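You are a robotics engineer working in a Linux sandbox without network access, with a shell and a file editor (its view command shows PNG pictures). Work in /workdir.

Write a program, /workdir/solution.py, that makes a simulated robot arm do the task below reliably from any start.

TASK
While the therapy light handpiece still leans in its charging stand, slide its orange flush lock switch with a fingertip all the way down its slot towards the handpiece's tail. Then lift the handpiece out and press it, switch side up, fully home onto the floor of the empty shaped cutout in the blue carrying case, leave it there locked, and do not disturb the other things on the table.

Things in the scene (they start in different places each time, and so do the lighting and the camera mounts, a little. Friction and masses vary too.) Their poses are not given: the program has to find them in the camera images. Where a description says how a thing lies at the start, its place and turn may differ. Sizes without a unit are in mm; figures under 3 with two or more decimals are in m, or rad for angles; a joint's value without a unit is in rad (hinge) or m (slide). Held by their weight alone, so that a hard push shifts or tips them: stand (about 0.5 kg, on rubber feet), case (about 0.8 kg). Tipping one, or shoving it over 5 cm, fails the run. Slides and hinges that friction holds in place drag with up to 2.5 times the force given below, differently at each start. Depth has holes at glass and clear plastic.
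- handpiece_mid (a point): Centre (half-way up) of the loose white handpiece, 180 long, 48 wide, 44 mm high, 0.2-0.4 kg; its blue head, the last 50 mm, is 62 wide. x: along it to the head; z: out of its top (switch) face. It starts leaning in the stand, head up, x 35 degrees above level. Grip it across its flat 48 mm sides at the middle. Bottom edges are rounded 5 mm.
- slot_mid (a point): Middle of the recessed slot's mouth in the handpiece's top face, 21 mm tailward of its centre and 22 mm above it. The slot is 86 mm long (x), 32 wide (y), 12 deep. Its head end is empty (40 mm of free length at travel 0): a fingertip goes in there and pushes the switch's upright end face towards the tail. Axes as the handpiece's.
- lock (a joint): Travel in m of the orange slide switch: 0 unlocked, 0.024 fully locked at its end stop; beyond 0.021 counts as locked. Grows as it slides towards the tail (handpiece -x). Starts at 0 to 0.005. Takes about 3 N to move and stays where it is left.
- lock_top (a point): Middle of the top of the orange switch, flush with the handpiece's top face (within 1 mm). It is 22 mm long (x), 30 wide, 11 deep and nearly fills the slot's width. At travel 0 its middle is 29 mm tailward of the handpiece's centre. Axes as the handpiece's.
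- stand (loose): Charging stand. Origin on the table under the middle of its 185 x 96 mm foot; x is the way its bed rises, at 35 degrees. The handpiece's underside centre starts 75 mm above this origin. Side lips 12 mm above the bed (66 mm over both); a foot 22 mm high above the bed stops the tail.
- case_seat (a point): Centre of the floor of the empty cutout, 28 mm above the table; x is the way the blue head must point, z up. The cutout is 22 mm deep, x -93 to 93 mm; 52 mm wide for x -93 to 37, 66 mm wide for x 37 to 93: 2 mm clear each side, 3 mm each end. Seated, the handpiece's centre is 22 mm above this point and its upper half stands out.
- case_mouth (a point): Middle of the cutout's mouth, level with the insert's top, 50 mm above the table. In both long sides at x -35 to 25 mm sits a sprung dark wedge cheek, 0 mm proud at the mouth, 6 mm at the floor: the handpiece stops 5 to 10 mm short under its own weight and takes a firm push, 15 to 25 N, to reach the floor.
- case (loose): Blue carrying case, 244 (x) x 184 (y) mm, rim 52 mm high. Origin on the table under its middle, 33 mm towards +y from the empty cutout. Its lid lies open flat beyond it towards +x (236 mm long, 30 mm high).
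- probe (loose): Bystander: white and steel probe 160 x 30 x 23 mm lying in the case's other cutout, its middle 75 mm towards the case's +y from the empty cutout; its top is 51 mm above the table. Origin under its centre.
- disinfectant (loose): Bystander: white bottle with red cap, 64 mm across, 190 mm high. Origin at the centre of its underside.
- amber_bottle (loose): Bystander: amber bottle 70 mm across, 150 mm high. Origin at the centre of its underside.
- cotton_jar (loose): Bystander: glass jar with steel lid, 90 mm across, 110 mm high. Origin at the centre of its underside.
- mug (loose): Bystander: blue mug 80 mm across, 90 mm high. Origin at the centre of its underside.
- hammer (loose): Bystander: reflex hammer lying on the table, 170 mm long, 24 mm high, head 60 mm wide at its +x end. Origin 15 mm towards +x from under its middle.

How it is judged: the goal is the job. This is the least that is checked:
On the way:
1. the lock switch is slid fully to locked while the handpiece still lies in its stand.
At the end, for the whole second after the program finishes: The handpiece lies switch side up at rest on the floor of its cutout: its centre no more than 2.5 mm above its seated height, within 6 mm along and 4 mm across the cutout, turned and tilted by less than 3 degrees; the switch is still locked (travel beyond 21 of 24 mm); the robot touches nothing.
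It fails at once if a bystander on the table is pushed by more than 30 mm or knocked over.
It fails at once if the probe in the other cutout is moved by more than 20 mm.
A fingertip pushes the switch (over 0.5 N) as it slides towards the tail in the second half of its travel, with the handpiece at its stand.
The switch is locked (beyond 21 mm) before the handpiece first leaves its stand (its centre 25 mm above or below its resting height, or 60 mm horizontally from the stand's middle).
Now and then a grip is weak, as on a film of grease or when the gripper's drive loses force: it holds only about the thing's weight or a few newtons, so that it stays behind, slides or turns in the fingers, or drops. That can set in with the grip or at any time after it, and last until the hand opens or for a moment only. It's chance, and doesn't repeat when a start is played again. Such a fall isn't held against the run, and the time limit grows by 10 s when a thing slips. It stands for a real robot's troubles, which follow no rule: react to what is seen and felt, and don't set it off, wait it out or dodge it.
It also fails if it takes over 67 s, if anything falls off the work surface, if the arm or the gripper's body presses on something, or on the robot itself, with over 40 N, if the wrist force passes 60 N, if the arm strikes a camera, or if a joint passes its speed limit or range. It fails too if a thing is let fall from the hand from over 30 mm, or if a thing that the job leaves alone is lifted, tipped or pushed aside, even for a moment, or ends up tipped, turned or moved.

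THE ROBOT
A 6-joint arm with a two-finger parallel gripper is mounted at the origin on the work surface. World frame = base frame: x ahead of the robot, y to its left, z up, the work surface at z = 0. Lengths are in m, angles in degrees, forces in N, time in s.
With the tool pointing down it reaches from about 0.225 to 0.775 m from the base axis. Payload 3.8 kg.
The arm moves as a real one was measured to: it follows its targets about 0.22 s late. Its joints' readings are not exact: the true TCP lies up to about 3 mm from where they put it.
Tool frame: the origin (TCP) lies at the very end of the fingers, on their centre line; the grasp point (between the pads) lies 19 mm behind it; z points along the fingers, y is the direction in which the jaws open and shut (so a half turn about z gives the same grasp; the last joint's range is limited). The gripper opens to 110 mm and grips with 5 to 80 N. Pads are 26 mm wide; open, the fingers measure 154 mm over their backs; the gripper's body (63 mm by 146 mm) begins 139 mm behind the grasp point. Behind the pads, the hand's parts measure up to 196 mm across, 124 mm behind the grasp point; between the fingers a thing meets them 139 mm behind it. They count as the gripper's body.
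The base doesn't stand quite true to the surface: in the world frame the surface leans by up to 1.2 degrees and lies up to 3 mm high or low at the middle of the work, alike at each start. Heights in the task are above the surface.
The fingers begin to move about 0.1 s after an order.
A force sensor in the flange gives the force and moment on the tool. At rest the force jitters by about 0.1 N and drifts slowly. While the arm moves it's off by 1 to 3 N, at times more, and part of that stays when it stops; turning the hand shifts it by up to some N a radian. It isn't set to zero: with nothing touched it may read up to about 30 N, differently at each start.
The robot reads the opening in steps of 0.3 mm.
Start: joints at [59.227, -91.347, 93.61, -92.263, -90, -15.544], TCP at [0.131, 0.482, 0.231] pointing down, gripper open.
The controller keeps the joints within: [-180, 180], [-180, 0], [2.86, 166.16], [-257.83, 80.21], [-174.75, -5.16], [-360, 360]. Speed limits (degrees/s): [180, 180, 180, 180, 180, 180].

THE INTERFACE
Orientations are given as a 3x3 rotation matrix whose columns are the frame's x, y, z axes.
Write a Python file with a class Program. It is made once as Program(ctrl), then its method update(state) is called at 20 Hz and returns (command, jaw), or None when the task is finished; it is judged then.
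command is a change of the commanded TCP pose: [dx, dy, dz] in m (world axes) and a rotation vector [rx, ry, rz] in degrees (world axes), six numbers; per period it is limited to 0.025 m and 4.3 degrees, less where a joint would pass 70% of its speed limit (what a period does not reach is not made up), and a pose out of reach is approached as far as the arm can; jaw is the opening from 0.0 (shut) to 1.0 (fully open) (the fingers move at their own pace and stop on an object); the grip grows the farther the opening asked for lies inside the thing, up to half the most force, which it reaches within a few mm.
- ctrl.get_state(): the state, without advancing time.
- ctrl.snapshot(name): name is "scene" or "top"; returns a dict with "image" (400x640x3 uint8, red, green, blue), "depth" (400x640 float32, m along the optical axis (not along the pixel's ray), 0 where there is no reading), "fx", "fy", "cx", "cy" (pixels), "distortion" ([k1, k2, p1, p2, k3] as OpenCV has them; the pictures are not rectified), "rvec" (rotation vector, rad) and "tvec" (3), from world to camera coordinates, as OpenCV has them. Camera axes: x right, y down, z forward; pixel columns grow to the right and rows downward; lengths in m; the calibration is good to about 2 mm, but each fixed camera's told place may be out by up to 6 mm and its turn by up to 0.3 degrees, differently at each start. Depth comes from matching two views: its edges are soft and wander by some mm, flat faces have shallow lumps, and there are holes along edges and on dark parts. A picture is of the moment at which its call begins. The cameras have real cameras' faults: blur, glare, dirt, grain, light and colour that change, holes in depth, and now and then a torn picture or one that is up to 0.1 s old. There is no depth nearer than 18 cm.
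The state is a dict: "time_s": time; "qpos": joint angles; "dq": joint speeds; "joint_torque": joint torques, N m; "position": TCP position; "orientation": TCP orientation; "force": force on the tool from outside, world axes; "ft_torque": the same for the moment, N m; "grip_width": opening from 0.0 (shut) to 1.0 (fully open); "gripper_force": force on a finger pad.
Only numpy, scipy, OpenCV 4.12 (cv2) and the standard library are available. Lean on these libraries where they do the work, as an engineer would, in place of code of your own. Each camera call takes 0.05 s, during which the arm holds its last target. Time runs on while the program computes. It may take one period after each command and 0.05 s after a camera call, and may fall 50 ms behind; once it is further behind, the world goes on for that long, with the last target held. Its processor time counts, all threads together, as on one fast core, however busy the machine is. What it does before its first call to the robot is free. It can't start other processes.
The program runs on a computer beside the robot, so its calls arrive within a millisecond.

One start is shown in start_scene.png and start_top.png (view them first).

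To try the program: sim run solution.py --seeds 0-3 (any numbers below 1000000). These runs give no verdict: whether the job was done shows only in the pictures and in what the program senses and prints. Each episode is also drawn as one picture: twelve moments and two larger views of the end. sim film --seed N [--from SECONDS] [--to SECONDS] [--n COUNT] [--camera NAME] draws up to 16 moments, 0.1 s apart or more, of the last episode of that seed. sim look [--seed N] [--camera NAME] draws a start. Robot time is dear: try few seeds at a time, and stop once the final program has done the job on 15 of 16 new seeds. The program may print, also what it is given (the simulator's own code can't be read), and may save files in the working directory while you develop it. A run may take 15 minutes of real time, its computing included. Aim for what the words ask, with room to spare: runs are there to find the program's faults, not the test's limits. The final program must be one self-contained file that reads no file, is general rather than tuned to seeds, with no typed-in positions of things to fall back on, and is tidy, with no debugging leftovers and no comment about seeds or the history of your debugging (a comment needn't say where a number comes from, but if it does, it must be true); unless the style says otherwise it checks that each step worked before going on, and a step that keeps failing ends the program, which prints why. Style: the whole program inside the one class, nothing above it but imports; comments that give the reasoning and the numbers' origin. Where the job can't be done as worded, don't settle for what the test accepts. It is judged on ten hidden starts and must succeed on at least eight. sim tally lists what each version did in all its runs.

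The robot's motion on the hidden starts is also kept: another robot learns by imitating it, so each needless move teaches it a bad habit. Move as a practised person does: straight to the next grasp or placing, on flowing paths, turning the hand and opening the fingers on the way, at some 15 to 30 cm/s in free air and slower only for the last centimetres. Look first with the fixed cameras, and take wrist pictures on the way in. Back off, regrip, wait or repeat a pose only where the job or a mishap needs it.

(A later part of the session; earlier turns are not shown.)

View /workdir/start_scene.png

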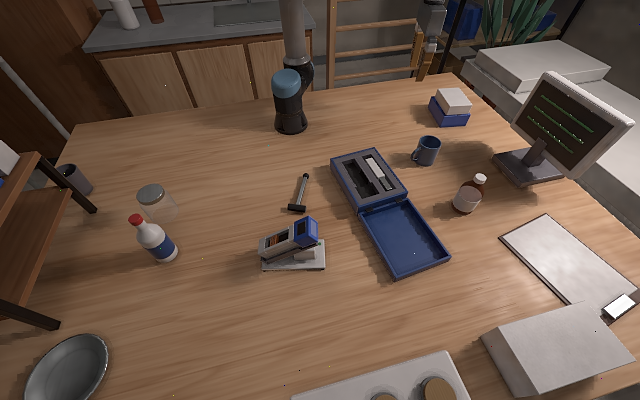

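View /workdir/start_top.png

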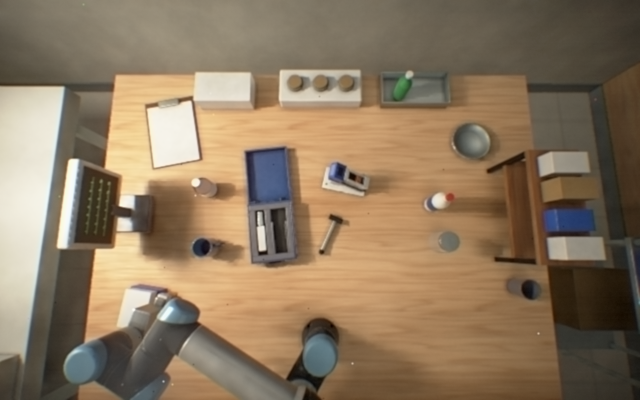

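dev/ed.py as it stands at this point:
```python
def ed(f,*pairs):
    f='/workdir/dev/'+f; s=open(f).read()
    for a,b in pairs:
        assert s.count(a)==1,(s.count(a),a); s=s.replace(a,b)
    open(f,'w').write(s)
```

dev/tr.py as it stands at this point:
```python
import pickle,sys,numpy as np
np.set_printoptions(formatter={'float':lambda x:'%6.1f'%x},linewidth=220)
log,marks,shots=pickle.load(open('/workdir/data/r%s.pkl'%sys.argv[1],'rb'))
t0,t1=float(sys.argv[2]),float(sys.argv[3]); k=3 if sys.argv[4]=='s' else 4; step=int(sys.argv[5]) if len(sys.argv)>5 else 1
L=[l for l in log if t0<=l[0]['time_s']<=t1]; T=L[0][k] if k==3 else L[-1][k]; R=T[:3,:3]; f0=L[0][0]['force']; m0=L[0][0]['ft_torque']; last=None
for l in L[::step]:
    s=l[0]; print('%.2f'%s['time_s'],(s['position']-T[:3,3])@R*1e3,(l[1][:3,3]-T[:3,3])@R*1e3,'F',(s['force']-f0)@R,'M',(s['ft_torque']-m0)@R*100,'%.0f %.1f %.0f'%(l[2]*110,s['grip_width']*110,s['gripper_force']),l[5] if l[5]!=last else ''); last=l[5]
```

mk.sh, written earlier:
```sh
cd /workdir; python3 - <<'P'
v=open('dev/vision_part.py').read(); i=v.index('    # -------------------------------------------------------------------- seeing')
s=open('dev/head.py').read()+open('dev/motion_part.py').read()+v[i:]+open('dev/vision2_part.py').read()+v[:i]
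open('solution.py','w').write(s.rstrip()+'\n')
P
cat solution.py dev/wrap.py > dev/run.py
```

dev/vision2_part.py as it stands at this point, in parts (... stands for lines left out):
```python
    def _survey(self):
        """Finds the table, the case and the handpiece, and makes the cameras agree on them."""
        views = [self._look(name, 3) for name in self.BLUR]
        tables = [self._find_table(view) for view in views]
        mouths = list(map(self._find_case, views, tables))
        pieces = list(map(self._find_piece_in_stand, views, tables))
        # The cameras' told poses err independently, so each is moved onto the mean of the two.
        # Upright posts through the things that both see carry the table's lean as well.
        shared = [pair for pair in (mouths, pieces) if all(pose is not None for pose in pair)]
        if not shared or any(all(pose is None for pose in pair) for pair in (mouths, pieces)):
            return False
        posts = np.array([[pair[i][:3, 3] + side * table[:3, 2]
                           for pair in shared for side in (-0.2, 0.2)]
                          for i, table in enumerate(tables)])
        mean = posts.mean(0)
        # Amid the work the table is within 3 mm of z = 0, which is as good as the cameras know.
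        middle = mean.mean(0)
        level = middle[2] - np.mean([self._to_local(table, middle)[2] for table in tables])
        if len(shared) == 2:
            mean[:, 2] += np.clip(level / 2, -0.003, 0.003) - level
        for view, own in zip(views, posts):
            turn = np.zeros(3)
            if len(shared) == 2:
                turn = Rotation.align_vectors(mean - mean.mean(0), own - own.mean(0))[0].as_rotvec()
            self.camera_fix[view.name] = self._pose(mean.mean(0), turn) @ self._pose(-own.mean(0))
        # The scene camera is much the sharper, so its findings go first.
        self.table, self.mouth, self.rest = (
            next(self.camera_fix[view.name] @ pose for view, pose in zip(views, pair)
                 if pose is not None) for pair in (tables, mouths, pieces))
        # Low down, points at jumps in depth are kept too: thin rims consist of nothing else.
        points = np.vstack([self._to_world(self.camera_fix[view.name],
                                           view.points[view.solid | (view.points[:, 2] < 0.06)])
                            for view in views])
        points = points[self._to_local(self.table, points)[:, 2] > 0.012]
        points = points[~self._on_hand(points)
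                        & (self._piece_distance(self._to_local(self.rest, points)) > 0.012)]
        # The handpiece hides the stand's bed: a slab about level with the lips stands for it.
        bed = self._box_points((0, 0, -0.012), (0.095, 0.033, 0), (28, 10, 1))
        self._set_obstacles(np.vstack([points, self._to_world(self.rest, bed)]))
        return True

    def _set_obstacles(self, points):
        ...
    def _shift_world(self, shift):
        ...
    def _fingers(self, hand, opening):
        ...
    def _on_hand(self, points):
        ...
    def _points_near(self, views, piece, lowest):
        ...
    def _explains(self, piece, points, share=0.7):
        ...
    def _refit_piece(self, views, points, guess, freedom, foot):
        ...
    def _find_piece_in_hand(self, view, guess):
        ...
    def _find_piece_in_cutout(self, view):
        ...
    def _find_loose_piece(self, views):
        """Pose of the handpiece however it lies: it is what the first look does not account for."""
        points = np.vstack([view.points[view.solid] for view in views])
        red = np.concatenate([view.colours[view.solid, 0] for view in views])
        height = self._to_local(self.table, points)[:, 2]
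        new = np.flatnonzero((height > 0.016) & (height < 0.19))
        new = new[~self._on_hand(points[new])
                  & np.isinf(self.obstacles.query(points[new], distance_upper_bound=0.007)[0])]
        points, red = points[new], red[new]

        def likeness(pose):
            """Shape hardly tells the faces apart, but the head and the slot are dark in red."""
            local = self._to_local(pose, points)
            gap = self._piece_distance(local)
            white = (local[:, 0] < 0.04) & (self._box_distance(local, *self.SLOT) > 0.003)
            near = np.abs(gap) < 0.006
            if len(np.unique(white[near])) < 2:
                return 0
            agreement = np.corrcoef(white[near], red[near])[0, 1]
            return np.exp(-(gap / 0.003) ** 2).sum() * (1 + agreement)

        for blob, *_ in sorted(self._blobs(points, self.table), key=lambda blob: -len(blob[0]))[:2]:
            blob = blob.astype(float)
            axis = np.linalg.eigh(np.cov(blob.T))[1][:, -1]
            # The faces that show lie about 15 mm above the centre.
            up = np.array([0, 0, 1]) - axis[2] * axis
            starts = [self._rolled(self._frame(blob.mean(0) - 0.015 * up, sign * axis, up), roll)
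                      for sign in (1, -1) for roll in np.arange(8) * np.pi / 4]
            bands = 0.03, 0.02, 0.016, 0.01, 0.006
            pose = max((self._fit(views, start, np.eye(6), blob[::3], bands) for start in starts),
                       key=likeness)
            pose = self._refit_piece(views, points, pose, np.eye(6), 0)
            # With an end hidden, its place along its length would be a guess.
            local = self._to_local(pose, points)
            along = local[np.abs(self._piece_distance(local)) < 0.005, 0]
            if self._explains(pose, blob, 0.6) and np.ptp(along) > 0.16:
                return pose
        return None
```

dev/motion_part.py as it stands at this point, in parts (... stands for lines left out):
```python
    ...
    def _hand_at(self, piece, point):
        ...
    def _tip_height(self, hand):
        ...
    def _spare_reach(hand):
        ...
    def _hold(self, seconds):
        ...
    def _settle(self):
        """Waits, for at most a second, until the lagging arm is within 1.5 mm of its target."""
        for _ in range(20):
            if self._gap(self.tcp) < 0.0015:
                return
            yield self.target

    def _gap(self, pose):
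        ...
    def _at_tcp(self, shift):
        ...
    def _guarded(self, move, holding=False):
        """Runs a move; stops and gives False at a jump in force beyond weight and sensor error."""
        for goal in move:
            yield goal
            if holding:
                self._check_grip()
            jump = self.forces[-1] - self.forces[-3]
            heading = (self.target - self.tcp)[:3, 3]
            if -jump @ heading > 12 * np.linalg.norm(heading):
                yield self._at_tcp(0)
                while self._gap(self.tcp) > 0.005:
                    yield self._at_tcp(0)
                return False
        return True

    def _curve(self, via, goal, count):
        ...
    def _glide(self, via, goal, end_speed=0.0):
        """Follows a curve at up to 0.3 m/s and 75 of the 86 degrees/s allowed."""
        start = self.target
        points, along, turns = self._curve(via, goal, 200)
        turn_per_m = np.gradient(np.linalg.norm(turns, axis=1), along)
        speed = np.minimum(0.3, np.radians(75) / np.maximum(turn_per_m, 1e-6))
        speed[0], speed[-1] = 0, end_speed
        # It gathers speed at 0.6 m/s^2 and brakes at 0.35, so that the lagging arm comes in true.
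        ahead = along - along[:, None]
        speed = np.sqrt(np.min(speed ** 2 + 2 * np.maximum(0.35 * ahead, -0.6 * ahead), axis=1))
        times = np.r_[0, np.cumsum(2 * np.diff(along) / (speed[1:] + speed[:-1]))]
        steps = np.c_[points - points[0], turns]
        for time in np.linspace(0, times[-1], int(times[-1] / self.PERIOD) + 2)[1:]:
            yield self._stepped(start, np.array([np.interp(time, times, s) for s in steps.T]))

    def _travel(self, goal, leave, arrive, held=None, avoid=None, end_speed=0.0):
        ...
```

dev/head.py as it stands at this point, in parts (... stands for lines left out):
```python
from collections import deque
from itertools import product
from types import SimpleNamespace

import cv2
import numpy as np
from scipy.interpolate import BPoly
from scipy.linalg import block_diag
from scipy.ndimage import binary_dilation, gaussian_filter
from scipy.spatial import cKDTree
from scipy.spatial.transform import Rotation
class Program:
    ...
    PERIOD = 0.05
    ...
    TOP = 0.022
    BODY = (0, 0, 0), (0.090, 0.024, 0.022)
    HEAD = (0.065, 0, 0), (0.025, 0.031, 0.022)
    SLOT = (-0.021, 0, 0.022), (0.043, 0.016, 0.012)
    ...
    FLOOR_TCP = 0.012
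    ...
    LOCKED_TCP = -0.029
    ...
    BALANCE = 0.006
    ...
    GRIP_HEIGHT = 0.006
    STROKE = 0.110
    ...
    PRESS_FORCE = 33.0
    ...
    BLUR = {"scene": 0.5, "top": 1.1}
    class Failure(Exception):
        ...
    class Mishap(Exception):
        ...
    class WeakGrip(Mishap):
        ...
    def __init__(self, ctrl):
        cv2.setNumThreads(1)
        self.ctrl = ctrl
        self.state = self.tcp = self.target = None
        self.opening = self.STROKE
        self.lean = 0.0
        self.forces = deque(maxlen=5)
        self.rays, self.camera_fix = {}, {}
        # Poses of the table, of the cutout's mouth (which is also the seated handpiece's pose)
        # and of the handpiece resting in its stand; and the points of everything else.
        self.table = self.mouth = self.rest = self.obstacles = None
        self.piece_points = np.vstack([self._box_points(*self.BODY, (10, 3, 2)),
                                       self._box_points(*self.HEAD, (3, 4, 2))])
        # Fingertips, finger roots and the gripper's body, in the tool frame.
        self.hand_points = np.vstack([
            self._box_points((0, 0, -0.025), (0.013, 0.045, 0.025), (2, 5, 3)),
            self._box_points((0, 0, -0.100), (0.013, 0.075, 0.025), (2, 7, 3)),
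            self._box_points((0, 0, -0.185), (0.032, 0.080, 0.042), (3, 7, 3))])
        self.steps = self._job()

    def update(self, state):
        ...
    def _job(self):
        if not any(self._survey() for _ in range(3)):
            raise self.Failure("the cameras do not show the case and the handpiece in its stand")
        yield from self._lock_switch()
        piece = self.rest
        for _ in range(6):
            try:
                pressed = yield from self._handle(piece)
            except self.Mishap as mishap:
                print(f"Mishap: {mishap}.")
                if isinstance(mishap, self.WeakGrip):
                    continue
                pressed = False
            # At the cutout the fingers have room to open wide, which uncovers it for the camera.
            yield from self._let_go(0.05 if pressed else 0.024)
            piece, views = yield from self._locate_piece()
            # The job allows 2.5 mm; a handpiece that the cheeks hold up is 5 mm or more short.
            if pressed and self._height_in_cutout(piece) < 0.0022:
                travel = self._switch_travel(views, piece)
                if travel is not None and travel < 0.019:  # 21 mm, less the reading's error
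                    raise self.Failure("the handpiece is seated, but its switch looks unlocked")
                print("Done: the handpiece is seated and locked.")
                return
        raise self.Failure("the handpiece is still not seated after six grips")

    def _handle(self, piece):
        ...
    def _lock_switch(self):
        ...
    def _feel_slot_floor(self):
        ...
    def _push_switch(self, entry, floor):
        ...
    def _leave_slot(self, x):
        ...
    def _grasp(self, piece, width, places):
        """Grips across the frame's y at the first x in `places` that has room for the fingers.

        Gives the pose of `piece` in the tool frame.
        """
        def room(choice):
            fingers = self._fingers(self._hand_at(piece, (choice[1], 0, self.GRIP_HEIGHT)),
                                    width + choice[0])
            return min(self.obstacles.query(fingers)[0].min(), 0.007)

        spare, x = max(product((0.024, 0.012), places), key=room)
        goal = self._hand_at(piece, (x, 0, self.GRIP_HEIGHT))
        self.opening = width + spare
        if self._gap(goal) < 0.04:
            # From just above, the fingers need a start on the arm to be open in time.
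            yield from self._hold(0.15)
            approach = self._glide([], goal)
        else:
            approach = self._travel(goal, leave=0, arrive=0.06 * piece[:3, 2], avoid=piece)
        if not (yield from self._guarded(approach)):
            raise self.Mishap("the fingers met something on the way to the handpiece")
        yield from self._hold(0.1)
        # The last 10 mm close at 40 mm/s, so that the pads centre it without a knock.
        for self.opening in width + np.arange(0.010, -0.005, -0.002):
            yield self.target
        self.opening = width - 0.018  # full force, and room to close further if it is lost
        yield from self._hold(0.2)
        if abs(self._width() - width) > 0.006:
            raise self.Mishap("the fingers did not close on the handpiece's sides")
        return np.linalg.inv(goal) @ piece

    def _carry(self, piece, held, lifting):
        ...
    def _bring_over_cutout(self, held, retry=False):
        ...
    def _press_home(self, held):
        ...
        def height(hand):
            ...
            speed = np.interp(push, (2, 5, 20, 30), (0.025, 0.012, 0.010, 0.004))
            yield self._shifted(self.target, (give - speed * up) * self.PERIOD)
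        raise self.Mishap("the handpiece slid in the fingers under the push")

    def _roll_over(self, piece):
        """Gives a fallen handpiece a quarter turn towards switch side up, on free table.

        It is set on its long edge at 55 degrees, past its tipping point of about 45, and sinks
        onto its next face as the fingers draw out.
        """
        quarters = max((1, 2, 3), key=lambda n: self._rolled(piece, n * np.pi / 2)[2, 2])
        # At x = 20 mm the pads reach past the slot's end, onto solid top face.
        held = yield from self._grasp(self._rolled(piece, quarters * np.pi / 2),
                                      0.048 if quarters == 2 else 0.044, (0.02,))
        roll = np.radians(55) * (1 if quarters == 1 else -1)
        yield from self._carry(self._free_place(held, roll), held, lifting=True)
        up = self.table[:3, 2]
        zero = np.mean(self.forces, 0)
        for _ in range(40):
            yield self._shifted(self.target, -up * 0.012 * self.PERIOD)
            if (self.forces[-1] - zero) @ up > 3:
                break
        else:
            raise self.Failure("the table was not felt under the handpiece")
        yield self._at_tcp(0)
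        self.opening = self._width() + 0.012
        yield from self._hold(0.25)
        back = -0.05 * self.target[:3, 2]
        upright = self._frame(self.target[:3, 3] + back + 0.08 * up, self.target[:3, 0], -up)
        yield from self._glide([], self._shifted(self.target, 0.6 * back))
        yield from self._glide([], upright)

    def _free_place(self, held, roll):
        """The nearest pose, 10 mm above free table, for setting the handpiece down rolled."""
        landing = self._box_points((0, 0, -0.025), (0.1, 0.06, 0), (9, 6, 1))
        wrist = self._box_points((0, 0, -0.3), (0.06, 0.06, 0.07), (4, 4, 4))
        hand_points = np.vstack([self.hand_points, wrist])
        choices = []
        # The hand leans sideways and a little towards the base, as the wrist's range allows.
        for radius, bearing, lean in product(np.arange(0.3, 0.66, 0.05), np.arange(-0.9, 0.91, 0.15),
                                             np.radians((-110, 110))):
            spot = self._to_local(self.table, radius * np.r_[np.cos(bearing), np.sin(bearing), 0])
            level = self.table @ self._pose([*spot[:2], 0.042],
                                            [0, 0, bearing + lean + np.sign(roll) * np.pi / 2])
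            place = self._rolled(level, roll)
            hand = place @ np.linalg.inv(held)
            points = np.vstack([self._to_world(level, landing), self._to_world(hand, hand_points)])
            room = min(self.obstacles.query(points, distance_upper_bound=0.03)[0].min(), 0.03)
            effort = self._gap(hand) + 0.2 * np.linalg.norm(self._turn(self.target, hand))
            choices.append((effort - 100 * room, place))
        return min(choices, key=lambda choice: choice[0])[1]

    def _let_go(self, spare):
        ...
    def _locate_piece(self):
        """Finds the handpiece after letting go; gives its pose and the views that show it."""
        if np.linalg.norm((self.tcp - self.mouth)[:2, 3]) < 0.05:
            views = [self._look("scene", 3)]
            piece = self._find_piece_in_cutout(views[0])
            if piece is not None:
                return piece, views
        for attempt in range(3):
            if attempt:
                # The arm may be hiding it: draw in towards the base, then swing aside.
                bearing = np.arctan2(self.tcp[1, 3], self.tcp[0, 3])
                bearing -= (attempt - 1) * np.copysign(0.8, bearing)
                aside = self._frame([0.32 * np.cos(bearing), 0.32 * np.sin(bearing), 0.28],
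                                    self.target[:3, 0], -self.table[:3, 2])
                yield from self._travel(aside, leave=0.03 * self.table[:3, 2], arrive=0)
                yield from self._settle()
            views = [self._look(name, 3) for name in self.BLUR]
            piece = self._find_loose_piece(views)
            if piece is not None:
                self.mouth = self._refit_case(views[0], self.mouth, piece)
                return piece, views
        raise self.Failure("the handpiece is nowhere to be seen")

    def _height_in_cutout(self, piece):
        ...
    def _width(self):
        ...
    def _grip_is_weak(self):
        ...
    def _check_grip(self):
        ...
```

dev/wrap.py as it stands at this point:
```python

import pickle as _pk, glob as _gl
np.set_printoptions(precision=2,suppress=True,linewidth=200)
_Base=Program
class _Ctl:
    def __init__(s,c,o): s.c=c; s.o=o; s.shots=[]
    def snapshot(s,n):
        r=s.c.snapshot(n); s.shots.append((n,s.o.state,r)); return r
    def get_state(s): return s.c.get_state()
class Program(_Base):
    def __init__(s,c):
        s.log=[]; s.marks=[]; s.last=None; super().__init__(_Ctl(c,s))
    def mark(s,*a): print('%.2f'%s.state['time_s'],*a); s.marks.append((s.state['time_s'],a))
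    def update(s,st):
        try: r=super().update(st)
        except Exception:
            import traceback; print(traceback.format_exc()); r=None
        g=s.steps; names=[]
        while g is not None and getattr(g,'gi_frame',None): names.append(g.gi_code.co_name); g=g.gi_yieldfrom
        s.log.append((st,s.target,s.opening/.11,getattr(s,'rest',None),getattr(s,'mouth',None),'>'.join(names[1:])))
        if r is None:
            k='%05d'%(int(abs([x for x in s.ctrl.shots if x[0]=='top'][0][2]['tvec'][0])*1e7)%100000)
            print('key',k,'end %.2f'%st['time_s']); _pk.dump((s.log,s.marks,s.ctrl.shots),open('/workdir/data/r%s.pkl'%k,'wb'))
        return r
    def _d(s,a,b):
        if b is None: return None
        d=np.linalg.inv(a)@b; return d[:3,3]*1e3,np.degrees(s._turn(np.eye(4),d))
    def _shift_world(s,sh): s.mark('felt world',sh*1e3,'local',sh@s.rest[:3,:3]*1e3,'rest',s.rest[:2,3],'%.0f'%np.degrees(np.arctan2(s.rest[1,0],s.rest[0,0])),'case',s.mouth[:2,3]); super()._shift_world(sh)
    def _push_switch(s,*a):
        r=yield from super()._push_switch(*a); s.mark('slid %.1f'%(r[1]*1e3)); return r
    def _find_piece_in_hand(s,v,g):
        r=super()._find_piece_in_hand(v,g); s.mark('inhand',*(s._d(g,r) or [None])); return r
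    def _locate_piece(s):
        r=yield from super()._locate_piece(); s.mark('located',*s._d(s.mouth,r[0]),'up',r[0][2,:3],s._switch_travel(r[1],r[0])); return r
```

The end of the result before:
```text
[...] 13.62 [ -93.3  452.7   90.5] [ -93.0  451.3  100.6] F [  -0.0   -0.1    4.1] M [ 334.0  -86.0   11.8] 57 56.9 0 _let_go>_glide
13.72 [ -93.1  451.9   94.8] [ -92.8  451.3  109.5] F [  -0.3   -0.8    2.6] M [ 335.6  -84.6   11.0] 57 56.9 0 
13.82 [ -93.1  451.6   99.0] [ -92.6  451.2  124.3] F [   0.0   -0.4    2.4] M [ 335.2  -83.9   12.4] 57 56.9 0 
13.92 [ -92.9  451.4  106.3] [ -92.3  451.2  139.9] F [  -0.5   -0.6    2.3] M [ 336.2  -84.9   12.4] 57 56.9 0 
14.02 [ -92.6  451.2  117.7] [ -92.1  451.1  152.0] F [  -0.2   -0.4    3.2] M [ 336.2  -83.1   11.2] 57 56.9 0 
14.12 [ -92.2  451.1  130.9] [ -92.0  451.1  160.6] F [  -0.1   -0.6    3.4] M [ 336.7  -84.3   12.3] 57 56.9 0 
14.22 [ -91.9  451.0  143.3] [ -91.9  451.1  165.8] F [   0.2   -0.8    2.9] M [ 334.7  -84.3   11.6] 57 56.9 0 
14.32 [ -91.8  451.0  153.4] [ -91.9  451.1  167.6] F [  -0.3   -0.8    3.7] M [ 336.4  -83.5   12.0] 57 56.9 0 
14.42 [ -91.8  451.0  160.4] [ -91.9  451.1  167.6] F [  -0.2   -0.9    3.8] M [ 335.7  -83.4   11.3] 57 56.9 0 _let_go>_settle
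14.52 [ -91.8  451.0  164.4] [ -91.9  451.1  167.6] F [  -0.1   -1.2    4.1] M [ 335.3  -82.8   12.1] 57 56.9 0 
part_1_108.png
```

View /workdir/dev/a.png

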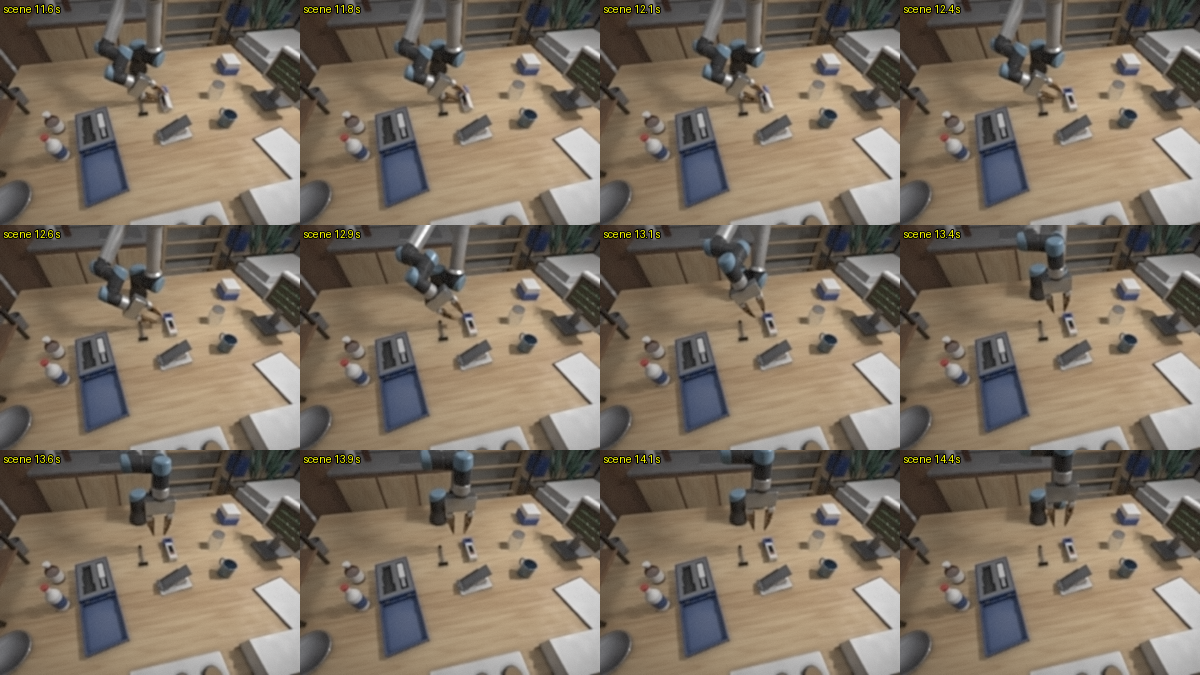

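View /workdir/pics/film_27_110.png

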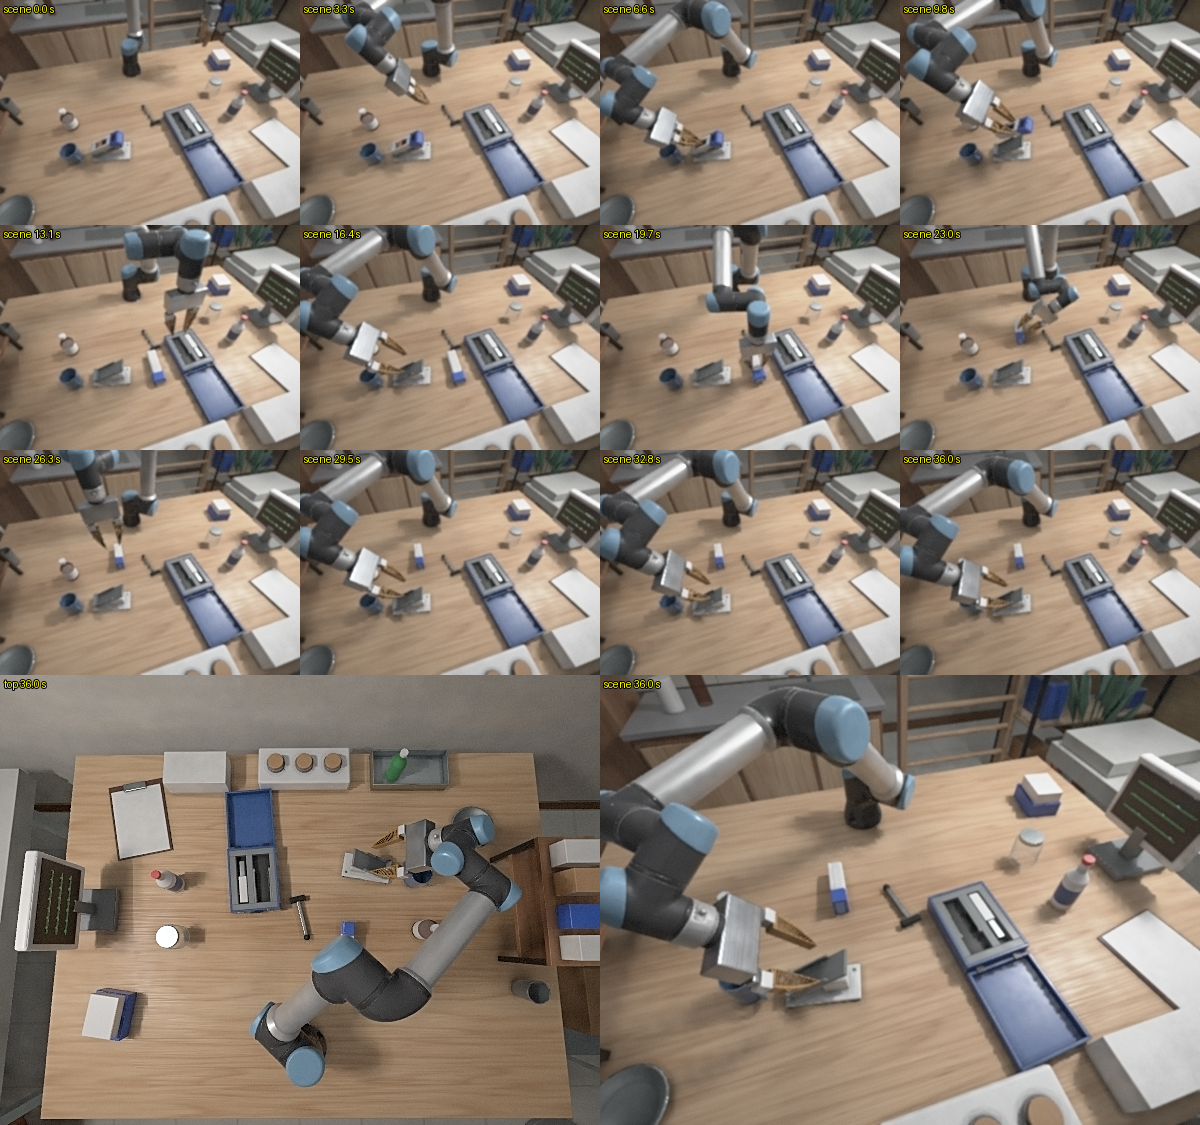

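```bash
cd /workdir/dev; python3 - <<'E'
from ed import ed
ed('vision2_part.py',
('''a slab about level with the lips stands for it.
        bed = self._box_points((0, 0, -0.012), (0.095, 0.033, 0), (28, 10, 1))''','''a slab about as high as the lips stands for it.
        bed = self._box_points((0, 0, -0.02), (0.098, 0.033, 0.008), (29, 10, 3))'''),
("        red = np.concatenate([view.colours[view.solid, 0] for view in views])\n","        colours = np.vstack([view.colours[view.solid] for view in views])\n"),
("        points, red = points[new], red[new]\n","        points, (red, _, blue) = points[new], colours[new].astype(float).T\n"),
("-len(blob[0]))[:2]","-len(blob[0]))[:3]"),
('''            # With an end hidden, its place along its length would be a guess.
            local = self._to_local(pose, points)
            along = local[np.abs(self._piece_distance(local)) < 0.005, 0]
            if self._explains(pose, blob, 0.6) and np.ptp(along) > 0.16:
                return pose
''','''            # Both ends must show, or its place along its length is a guess; and the head must be
            # blue, or this is something else, such as a stand that has been knocked aside.
            local = self._to_local(pose, points)
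            near = np.abs(self._piece_distance(local)) < 0.005
            along, blueness = local[near, 0], (blue - red)[near]
            if (self._explains(pose, blob, 0.6) and np.ptp(along) > 0.16
                    and blueness[along > 0.04].mean() > blueness[along < 0.04].mean() + 15):
                return pose
'''))
ed('motion_part.py',
("        for goal in move:\n","        for period, goal in enumerate(move):\n"),
("            if -jump @ heading > 12 *","            # In the first 0.35 s the arm has hardly moved, but sheds the last step's load.\n            if period > 6 and -jump @ heading > 6 *"),
("a jump in force beyond weight and sensor error.","a bump of twice the sensor's 3 N error."))
ed('head.py',
('''            approach = self._travel(goal, leave=0, arrive=0.06 * piece[:3, 2], avoid=piece)
''','''            # Where only the cameras have placed it, the fingers pass its edges slowly.
            z = piece[:3, 2]
            approach = chain(
                self._travel(self._shifted(goal, 0.024 * z), leave=0, arrive=0.04 * z, avoid=piece,
                             end_speed=0.03),
                (self._shifted(goal, left * z) for left in np.linspace(0.0225, 0, 16)))
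'''),("import product","import chain, product"),
('''        It is set on its long edge at 55 degrees, past its tipping point of about 45, and sinks
        onto its next face as the fingers draw out.''','''        It is set on its long edge some 13 degrees past its tipping point (37 degrees from its side,
        52 from its switch face), and sinks onto its next face as the fingers draw out.'''),
("np.radians(55) * (1 if quarters == 1 else -1)","np.radians({1: 50, 2: -65, 3: -50}[quarters])"),
("back + 0.08 * up","back + 0.1 * up"),
('''                self.mouth = self._refit_case(views[0], self.mouth, piece)
''','''                for _ in range(2):  # a fall may have shifted the case by more than one fit covers
                    self.mouth = self._refit_case(views[0], self.mouth, piece)
'''))
ed('wrap.py',("s.marks,s.ctrl.shots)","s.marks,s.ctrl.shots[:13]+s.ctrl.shots[13:][-6:])"))
ed('inj_off.py',("-.012*","-.016*"))
E
sh mk.sh; cd /workdir
(cat dev/run.py dev/inj_drop.py; echo FRAC=0.6) > dev/inj.py; sim run dev/inj.py --seeds 110
cat dev/run.py dev/inj_off.py > dev/inj.py; sim run dev/inj.py --seeds 117
```

```text
seed 110: ran (55.99 s, 1.44 s of it while the program computed)
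  peaks (forces smoothed over 0.04 s; joint_speed as a share of its limit): {'wrist_N': 14.6, 'joint_speed': 0.62}
  printed:
    6.91 slid 21.9
    6.91 felt world [-0.05  0.05  3.46] local [2.05 0.   2.79] rest [ 0.63 -0.25] 78 case [0.61 0.16]
    10.53 INJECT drop
    Mishap: the handpiece slipped out of the fingers.
    11.97 located [  40.76 -179.57  -28.44] [-178.26   11.81   -0.09] up [ 0.02 -0.03 -1.  ] None
    23.52 located [-266.74 -420.47  -27.74] [177.48 -16.97  -0.93] up [ 0.01  0.02 -1.  ] None
    31.37 located [-270.93 -379.11  -21.45] [-90.4    8.12 -15.54] up [ 0.1  -0.99  0.  ] None
    38.88 located [-288.39 -411.54  -28.16] [157.6  -84.99  -0.34] up [ 0.01 -0.   -1.  ] None
    46.52 located [-256.35 -371.29  -20.47] [-92.92  11.73 -17.67] up [ 0.09 -0.99 -0.04] 0.03000000000000001
    54.17 located [-302.49 -321.35  -28.27] [-164.16   71.12    0.37] up [-0.   -0.03 -1.  ] None
    Stopped: the handpiece is still not seated after six grips.
    key 92424 end 54.17
seed 110 drawn, picture: /workdir/pics/film_30_110.png
1 run
seed 117: ran (18.77 s, 0.38 s of it while the program computed)
  peaks (forces smoothed over 0.04 s; joint_speed as a share of its limit): {'wrist_N': 29.23, 'joint_speed': 0.42}
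  printed:
    Mishap: the fingertips missed the slot.
    6.61 slid 20.3
    6.61 felt world [-0.03  9.73  7.17] local [12.08  0.    0.15] rest [0.55 0.1 ] 90 case [ 0.51 -0.26]
    11.57 inhand [-2.42 -0.09 -3.64] [ -0.   -13.67  -0.  ]
    Mishap: the handpiece has shifted in the fingers.
    12.07 inhand [-0.24 -0.2  -2.29] [0. 0. 0.]
    Mishap: the handpiece has shifted in the fingers.
    12.43 inhand [ 0.45  0.29 -0.52] [ 0.  0. -0.]
    Mishap: the handpiece caught on the cutout's rim.
    14.03 inhand [-0.91 -0.6   1.66] [0. 0. 0.]
    17.27 located [1.44 1.84 0.05] [-0.    0.41 -0.  ] up [0.01 0.01 1.  ] 0.026500000000000006
    Done: the handpiece is seated and locked.
    key 95870 end 17.27
seed 117 drawn, picture: /workdir/pics/film_31_117.png
1 run
```

```bash
cd /workdir; sim film --seed 110 --from 19.6 --to 22.6 --n 16 --camera scene; cp pics/$(ls -t pics | head -1) dev/a.png; sim film --seed 110 --from 31.2 --to 31.4 --n 1 --camera scene;  cp pics/$(ls -t pics | head -1) dev/b.png; python3 dev/tr.py 92424 15.5 22.3 m 3; python3 dev/tr.py 92424 28 30 m 3
```

View /workdir/dev/a.png

View /workdir/dev/b.png

```text
picture: /workdir/pics/part_2_110.png
picture: /workdir/pics/part_3_110.png
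15.53 [  60.6 -182.3  -22.4] [  60.6 -182.4  -21.5] F [   0.0    0.0    0.0] M [   0.0    0.0    0.0] 30 45.8 40 _handle>_roll_over>_carry
15.77 [  60.4 -182.3  -22.2] [  60.4 -182.6  -10.8] F [   0.5   -0.2   -4.7] M [ -15.2  -16.8    5.8] 30 45.8 40 
15.92 [  60.1 -182.4  -17.6] [  58.1 -184.4   13.0] F [   0.3    0.5   -6.4] M [ -13.9  -22.6    6.0] 30 45.8 40 
16.07 [  59.1 -183.3   -2.6] [  48.2 -191.5   48.0] F [   0.9   -1.1   -7.1] M [ -12.0  -27.5    5.6] 30 45.8 40 
16.22 [  54.1 -187.4   23.8] [  27.9 -205.8   84.5] F [   2.0   -1.2   -5.4] M [  -3.1  -34.0    6.5] 30 45.8 40 
16.37 [  41.1 -197.0   57.6] [   0.9 -224.6  114.1] F [   1.2    0.3   -4.9] M [  10.4  -34.7    9.6] 30 45.8 40 
16.52 [  19.5 -212.0   90.0] [ -30.7 -246.6  135.9] F [   1.9   -0.2   -3.7] M [  38.2  -34.0   13.3] 30 45.8 40 
16.67 [  -8.3 -231.1  116.6] [ -65.3 -270.5  149.8] F [   2.2   -0.6   -2.3] M [  76.6  -38.0   17.8] 30 45.8 40 
16.82 [ -40.5 -253.3  135.8] [-101.4 -295.4  155.3] F [   1.1    1.1   -1.9] M [ 119.2  -38.2   22.3] 30 45.8 40 
16.97 [ -75.3 -277.4  147.1] [-137.8 -320.4  151.6] F [   1.6    1.8   -1.2] M [ 167.4  -44.1   26.3] 30 45.8 40 
17.12 [-111.0 -302.4  149.8] [-172.5 -344.3  138.1] F [   1.1    1.2   -0.7] M [ 210.1  -48.5   26.9] 30 45.8 40 
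17.27 [-145.9 -327.3  143.4] [-203.4 -365.4  114.6] F [   0.6    2.3   -0.3] M [ 248.4  -50.5   28.0] 30 45.8 40 
17.42 [-178.3 -350.4  127.0] [-226.9 -381.3   84.0] F [   1.2    1.2   -0.2] M [ 278.9  -54.5   27.9] 30 45.8 40 
17.57 [-205.8 -369.6  102.0] [-240.7 -390.6   54.0] F [   0.2    2.9    0.4] M [ 311.2  -60.9   25.4] 30 45.8 40 
17.72 [-226.1 -383.0   73.5] [-247.7 -395.3   28.6] F [   1.1    3.2   -0.5] M [ 334.5  -64.8   24.0] 30 45.8 40 
17.87 [-239.1 -390.9   46.5] [-250.4 -397.1    9.8] F [   1.0    3.8   -0.3] M [ 347.3  -69.0   26.5] 30 45.8 40 
18.02 [-246.3 -394.9   24.1] [-251.1 -397.5   -1.6] F [   0.3    4.3   -0.7] M [ 350.5  -71.1   28.4] 30 45.8 40 
18.17 [-249.6 -396.6    7.9] [-251.1 -397.5   -5.5] F [   0.8    4.5   -0.4] M [ 353.4  -73.6   29.6] 30 45.8 40 
18.32 [-250.8 -397.1   -1.3] [-251.1 -397.5   -5.5] F [   0.4    3.8    0.1] M [ 353.0  -72.2   31.7] 30 45.8 40 _handle>_roll_over>_carry>_guarded
18.47 [-251.2 -397.3   -4.7] [-251.1 -397.5   -6.1] F [   0.6    3.7    0.3] M [ 347.4  -70.9   32.4] 30 45.8 40 _handle>_roll_over
18.62 [-251.2 -397.3   -5.8] [-251.1 -397.5   -7.9] F [   1.1    4.0    0.5] M [ 342.2  -69.4   31.5] 30 45.8 40 
18.77 [-251.3 -397.3   -7.1] [-251.1 -397.5   -9.7] F [   1.1    3.8    0.6] M [ 341.8  -70.3   31.0] 30 45.8 40 
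18.92 [-251.3 -397.3   -8.8] [-251.1 -397.5  -11.5] F [   1.0    3.7    0.1] M [ 341.4  -69.9   30.7] 30 45.8 40 
19.07 [-251.1 -397.6   -9.8] [-251.2 -397.5   -9.5] F [  -0.8    5.4    9.3] M [  79.9   34.3  -25.8] 58 45.8 40 _handle>_roll_over>_hold
19.22 [-251.1 -397.6  -10.0] [-251.2 -397.5   -9.5] F [   0.6    4.1    3.1] M [ 239.7  -27.9   32.1] 58 52.6 0 
19.37 [-251.2 -397.4   -9.9] [-250.4 -395.2   -8.4] F [   1.2    4.0    2.3] M [ 274.5  -44.9   37.7] 58 57.5 1 _handle>_roll_over>_glide
19.52 [-251.0 -396.5   -9.4] [-246.6 -383.8   -2.8] F [   0.4    2.8    1.8] M [ 274.5  -36.8   25.5] 58 57.8 1 
19.67 [-248.9 -390.5   -6.5] [-243.6 -374.7    1.6] F [   0.1    2.6    1.7] M [ 269.3  -37.0   28.7] 58 57.8 1 
19.82 [-245.7 -381.5   -2.0] [-242.6 -371.7    3.1] F [   0.3    3.4    1.9] M [ 274.4  -38.1   27.4] 58 57.8 1 
19.97 [-243.5 -375.1    1.3] [-242.2 -370.7    9.6] F [   0.5    4.2    2.6] M [ 262.4  -36.9   33.3] 58 57.8 0 
20.12 [-242.8 -372.2    5.2] [-241.3 -367.9   27.2] F [   0.7    3.7    2.0] M [ 263.5  -36.7   33.3] 58 57.8 0 
20.27 [-242.1 -369.8   15.6] [-240.5 -365.7   41.0] F [   0.5    4.8    1.8] M [ 249.6  -35.3   33.3] 58 57.8 0 
20.42 [-242.5 -368.2   29.0] [-240.0 -364.0   51.6] F [   0.7    3.4    2.9] M [ 217.1  -34.1   31.8] 58 57.8 0 
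20.57 [-242.8 -366.8   40.1] [-239.5 -362.4   61.6] F [   0.3    2.1    2.0] M [ 180.9  -34.6   33.5] 58 57.8 0 
20.72 [-242.3 -365.2   49.9] [-238.9 -360.8   72.0] F [  -0.0    2.2    2.4] M [ 143.8  -35.4   32.1] 58 57.8 0 
20.87 [-241.6 -363.2   59.7] [-238.2 -358.7   85.0] F [   0.1    0.6    0.8] M [ 100.0  -32.4   28.5] 58 57.8 0 
21.02 [-240.8 -360.7   71.0] [-237.4 -356.2  101.1] F [  -0.3    0.6   -0.1] M [  52.8  -26.2   21.0] 58 57.8 0 
21.17 [-239.4 -358.6   86.8] [-236.9 -354.8  109.9] F [  -0.6   -0.2   -0.1] M [  -2.9  -16.0   14.6] 58 57.8 0 
21.32 [-237.8 -356.6  101.0] [-236.8 -354.5  111.6] F [  -0.9   -0.3   -0.5] M [  -6.1  -14.4   12.3] 58 57.8 0 _let_go>_settle
21.47 [-237.0 -355.3  108.3] [-236.8 -354.5  111.6] F [  -0.7    0.1   -1.3] M [  -4.7  -13.9   10.4] 58 57.8 0 
22.02 [-236.8 -354.5  111.6] [-236.8 -354.5  114.6] F [  -0.7    0.2   -1.6] M [  -7.9  -15.0   11.3] 58 57.8 0 _locate_piece>_locate_piece>_travel>_glide
22.17 [-236.9 -354.4  112.7] [-239.3 -352.9  129.7] F [  -0.2    0.3   -2.4] M [  -7.9  -15.2   11.7] 58 57.8 0 
28.02 [-250.6 -413.5   16.8] [-250.0 -399.6   15.4] F [   0.0    0.0    0.0] M [   0.0    0.0    0.0] 30 45.8 40 _handle>_roll_over>_carry
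28.17 [-252.6 -406.5   14.7] [-250.2 -398.0    1.5] F [   0.4    2.3    0.9] M [  50.5   -7.6   -1.4] 30 45.8 40 
28.32 [-252.6 -401.2    6.6] [-250.2 -398.0   -4.9] F [   0.4    2.5    0.7] M [ 115.1  -18.2   -2.0] 30 45.8 40 
28.47 [-251.1 -398.7   -0.9] [-250.2 -398.0   -5.5] F [   0.6    3.2    0.7] M [ 120.7  -15.5    1.4] 30 45.8 40 _handle>_roll_over>_carry>_guarded
28.62 [-250.6 -398.0   -4.5] [-250.2 -398.0   -6.1] F [  -0.0    2.7    0.5] M [ 116.1  -11.6    0.7] 30 45.8 40 _handle>_roll_over
28.77 [-250.4 -397.9   -5.6] [-250.2 -398.0   -7.9] F [  -0.1    2.6    2.7] M [  64.2    3.6  -11.4] 30 45.8 40 
28.92 [-250.2 -398.0   -6.4] [-250.3 -397.9   -5.9] F [  -0.9    2.7    6.1] M [ -42.7   32.0  -33.9] 58 45.8 39 _handle>_roll_over>_hold
29.07 [-250.4 -397.9   -6.3] [-250.3 -397.9   -5.9] F [   0.6    1.8    4.3] M [  20.0   14.8   23.2] 58 56.0 1 
29.22 [-250.4 -397.8   -6.2] [-248.6 -392.7   -3.4] F [   0.3    2.6    3.4] M [  43.8   22.6   -0.7] 58 57.8 1 _handle>_roll_over>_glide
29.37 [-249.8 -395.7   -5.1] [-244.6 -380.6    2.6] F [  -0.3    1.5    2.6] M [  37.9   25.8   -4.0] 58 57.8 1 
29.52 [-247.0 -387.9   -1.4] [-242.2 -373.5    6.1] F [   0.0    2.1    2.6] M [  37.8   26.2   -3.1] 58 57.8 1 
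29.67 [-244.0 -379.3    3.0] [-241.7 -372.0    7.5] F [   0.3    2.5    3.7] M [  27.0   28.2    0.7] 58 57.8 0 
29.82 [-242.4 -374.3    5.8] [-241.1 -370.3   18.3] F [   0.4    3.4    3.4] M [  21.0   29.1    0.9] 58 57.8 0 
29.97 [-241.7 -371.8   11.6] [-240.2 -367.5   36.1] F [   0.6    3.6    3.2] M [  14.4   30.5    0.7] 58 57.8 0
```

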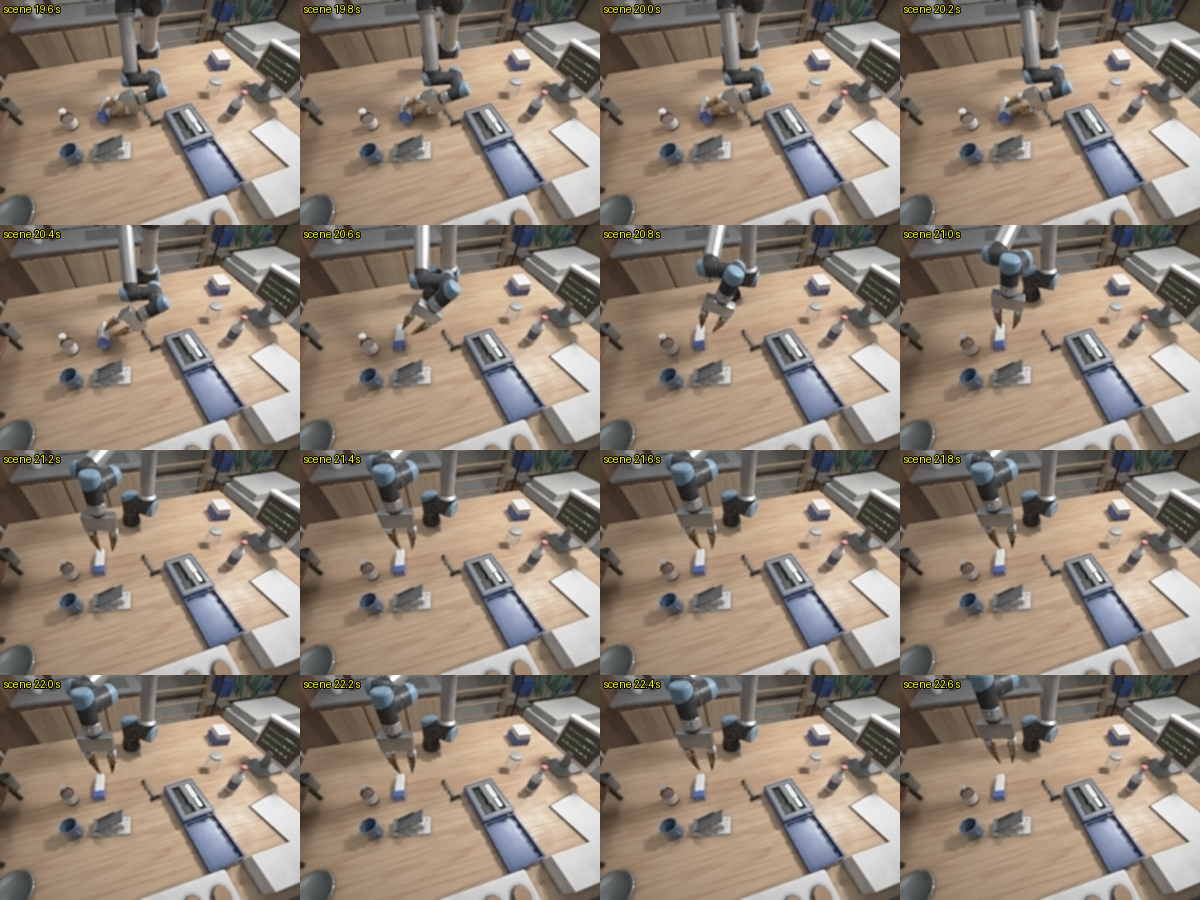

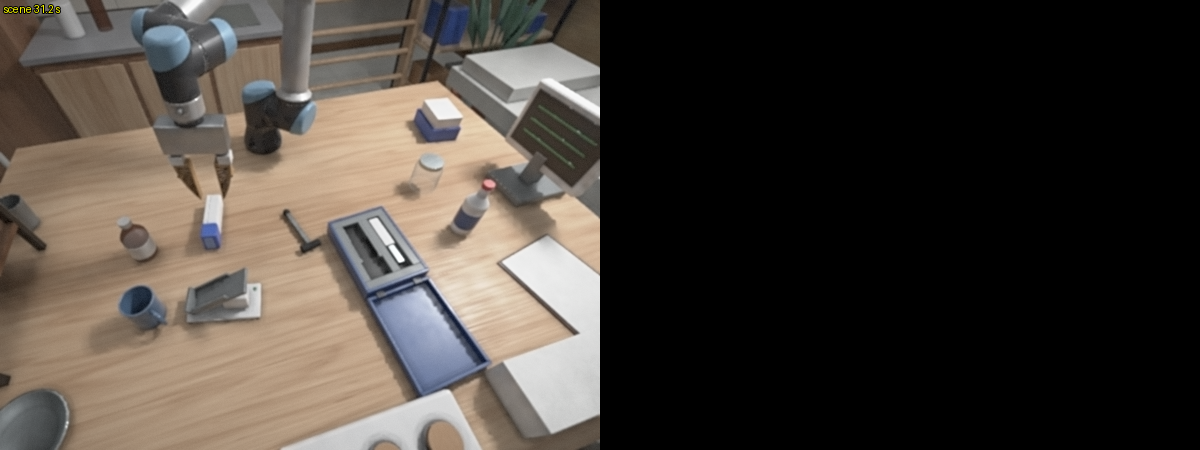

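```bash
cd /workdir/dev; python3 - <<'E'
from ed import ed
ed('head.py',
('''        back = -0.05 * self.target[:3, 2]
        upright = self._frame(self.target[:3, 3] + back + 0.1 * up, self.target[:3, 0], -up)
        yield from self._glide([], self._shifted(self.target, 0.6 * back))
        yield from self._glide([], upright)
''','''        yield from self._glide([], self._drawn_out(self.target))
        yield from self._glide([], self._frame(self.target[:3, 3] + 0.16 * up,
                                               self.target[:3, 0], -up))

    def _drawn_out(self, hand):
        """The leaning hand drawn back 50 mm on the level: rising would tip the handpiece back."""
        return self._shifted(hand, -0.05 * self._frame(hand[:3, 3], hand[:3, 2],
                                                       self.table[:3, 2])[:3, 0])
'''),
('''        yield from self._carry(self._free_place(held, roll), held, lifting=True)
''','''        place = self._free_place(held, roll)
        yield from self._carry(place, held, lifting=True)
        self.switch_side = self._rolled(place, -quarters * np.pi / 2)[:3, 2]
'''),
("self._to_world(level, landing), self._to_world(hand, hand_points)])","self._to_world(level, landing), self._to_world(hand, hand_points),\n                                self._to_world(self._drawn_out(hand), hand_points)])"),
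("        self.lean = 0.0\n","        self.lean = 0.0\n        self.switch_side = None  # which way the switch faces after a roll, until the next grip\n"),
("        return np.linalg.inv(goal) @ piece","        self.switch_side = None\n        return np.linalg.inv(goal) @ piece"),
("        for _ in range(6):","        for _ in range(7):"),("six grips","seven grips"))
ed('vision2_part.py',
('''.mean() + 15):
                return pose
        return None
''','''.mean() + 15):
                on_side = abs(pose[2, 2]) < 0.5
                return pose if not on_side or self._faces_right_way(views, pose) \\
                    else self._rolled(pose, np.pi)
        return None

    def _faces_right_way(self, views, piece):
        """For a handpiece on its side, whose shape hides it: is the switch on the pose's +z?"""
        if self.switch_side is not None:
            return piece[:3, 2] @ self.switch_side > 0
        vote = 0.0
        for view in views:
            sight = self._to_local(piece, view.pose[:3, 3])
            facing = sight[2] / np.linalg.norm(sight)
            # The switch's place and the white flats beyond the slot, on the face that shows.
            spots = self._to_world(piece, [[(x + dx, 0, np.sign(facing) * self.TOP)
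                                            for dx in (-0.004, 0, 0.004)]
                                           for x in (-0.053, -0.077, 0.031)])
            if self._depth_beyond(view, spots).min() > -0.04:
                switch, *flats = self._sample(view.image, self._project(view, spots))[..., 2].mean(1)
                vote += facing if switch < 0.75 * np.mean(flats) else -facing  # orange lacks blue
        return vote >= 0
'''),
('''                on_side = abs(pose[2, 2]) < 0.5
                return pose if not on_side or self._faces_right_way(views, pose) \\
                    else self._rolled(pose, np.pi)
''','''                if abs(pose[2, 2]) < 0.5 and not self._faces_right_way(views, pose):
                    return self._rolled(pose, np.pi)
                return pose
'''))
ed('motion_part.py',("            if self._gap(self.tcp) < 0.0015:","            # A turn counts by how far it moves the handpiece's ends.\n            if max(self._gap(self.tcp),\n                   0.09 * np.linalg.norm(self._turn(self.tcp, self.target))) < 0.0015:"),
("np.minimum(0.3, np","np.minimum(0.27, np"),("up to 0.3 m/s","up to 0.27 m/s"))
E
sh mk.sh; cd /workdir
(cat dev/run.py dev/inj_drop.py; echo FRAC=0.6) > dev/inj.py; sim run dev/inj.py --seeds 110
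(cat dev/run.py dev/inj_drop.py; echo FRAC=0.07) > dev/inj.py; sim run dev/inj.py --seeds 109
```

```text
seed 110: ran (45.74 s, 1.04 s of it while the program computed)
  peaks (forces smoothed over 0.04 s; joint_speed as a share of its limit): {'wrist_N': 30.61, 'joint_speed': 0.56}
  printed:
    7.18 slid 21.9
    7.18 felt world [-0.05  0.06  3.46] local [2.05 0.   2.78] rest [ 0.63 -0.25] 78 case [0.61 0.16]
    10.88 INJECT drop
    Mishap: the handpiece slipped out of the fingers.
    12.33 located [  18.02 -162.12  -20.96] [87.74  0.13  6.72] up [0.09 1.   0.04] 0.03000000000000001
    22.00 located [-249.43 -378.83  -28.38] [  0.07  -1.23 -16.83] up [0.04 0.02 1.  ] 0.03000000000000001
    27.77 inhand [-3.68 -1.24  0.7 ] [ 0.    2.07 -0.  ]
    Mishap: the handpiece caught on the cutout's rim.
    29.27 inhand [-2.55  2.13  1.25] [-0.    2.72  0.  ]
    Mishap: the handpiece caught on the cutout's rim.
    30.77 inhand [-1.93 -0.24  2.13] [-0.   2.2 -0. ]
    Mishap: the handpiece caught on the cutout's rim.
    32.23 inhand [-3.7   0.57 -0.79] [ 0. -0.  0.]
    Mishap: the handpiece does not enter the cutout.
    36.12 located [-8.41  2.01 21.33] [-6.83  1.55 -3.29] up [-0.   -0.11  0.99] 0.028500000000000008
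    40.79 inhand [-3.77  2.03  1.34] [0. 0. 0.]
    44.29 located [-0.13  2.67  0.  ] [-0.   -0.98 -0.  ] up [0.04 0.01 1.  ] None
    Done: the handpiece is seated and locked.
    key 92424 end 44.29
seed 110 drawn, picture: /workdir/pics/film_32_110.png
1 run
seed 109: ran (55.98 s, 1.28 s of it while the program computed)
  peaks (forces smoothed over 0.04 s; joint_speed as a share of its limit): {'wrist_N': 45.59, 'joint_speed': 0.7}
  printed:
    7.79 slid 23.8
    7.79 felt world [ 0.09  0.29 -1.99] local [-0.92  0.   -1.8 ] rest [ 0.6  -0.26] 79 case [0.49 0.13]
    10.54 INJECT drop
    Mishap: the handpiece slipped out of the fingers.
    11.39 located [ -57.45 -221.69  -28.99] [-158.42  -82.38   -0.42] up [ 0.03 -0.01 -1.  ] None
    Mishap: the fingers did not close on the handpiece's sides.
    17.93 located [ -58.92 -225.26  -29.67] [-158.85  -81.86   -0.6 ] up [ 0.03 -0.01 -1.  ] None
    Mishap: the fingers did not close on the handpiece's sides.
    24.68 located [ -60.28 -227.28  -29.43] [160.12  82.02   1.41] up [ 0.03  0.02 -1.  ] None
    35.38 located [-178.02 -360.31  -16.82] [ -82.68 -153.84   -4.7 ] up [ 0.1   0.02 -0.99] None
    44.27 located [-155.37 -340.97  -28.48] [ -98.2  -150.69    1.02] up [-0.01  0.01 -1.  ] None
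    Mishap: the fingers met something on the way to the handpiece.
    51.17 located [-153.99 -346.61  -27.79] [ 93.16 153.57   1.73] up [ 0.    0.04 -1.  ] None
    Mishap: the grip lost its force.
    Stopped: the handpiece is still not seated after seven grips.
    key 25573 end 54.68
seed 109 drawn, picture: /workdir/pics/film_33_109.png
1 run
```

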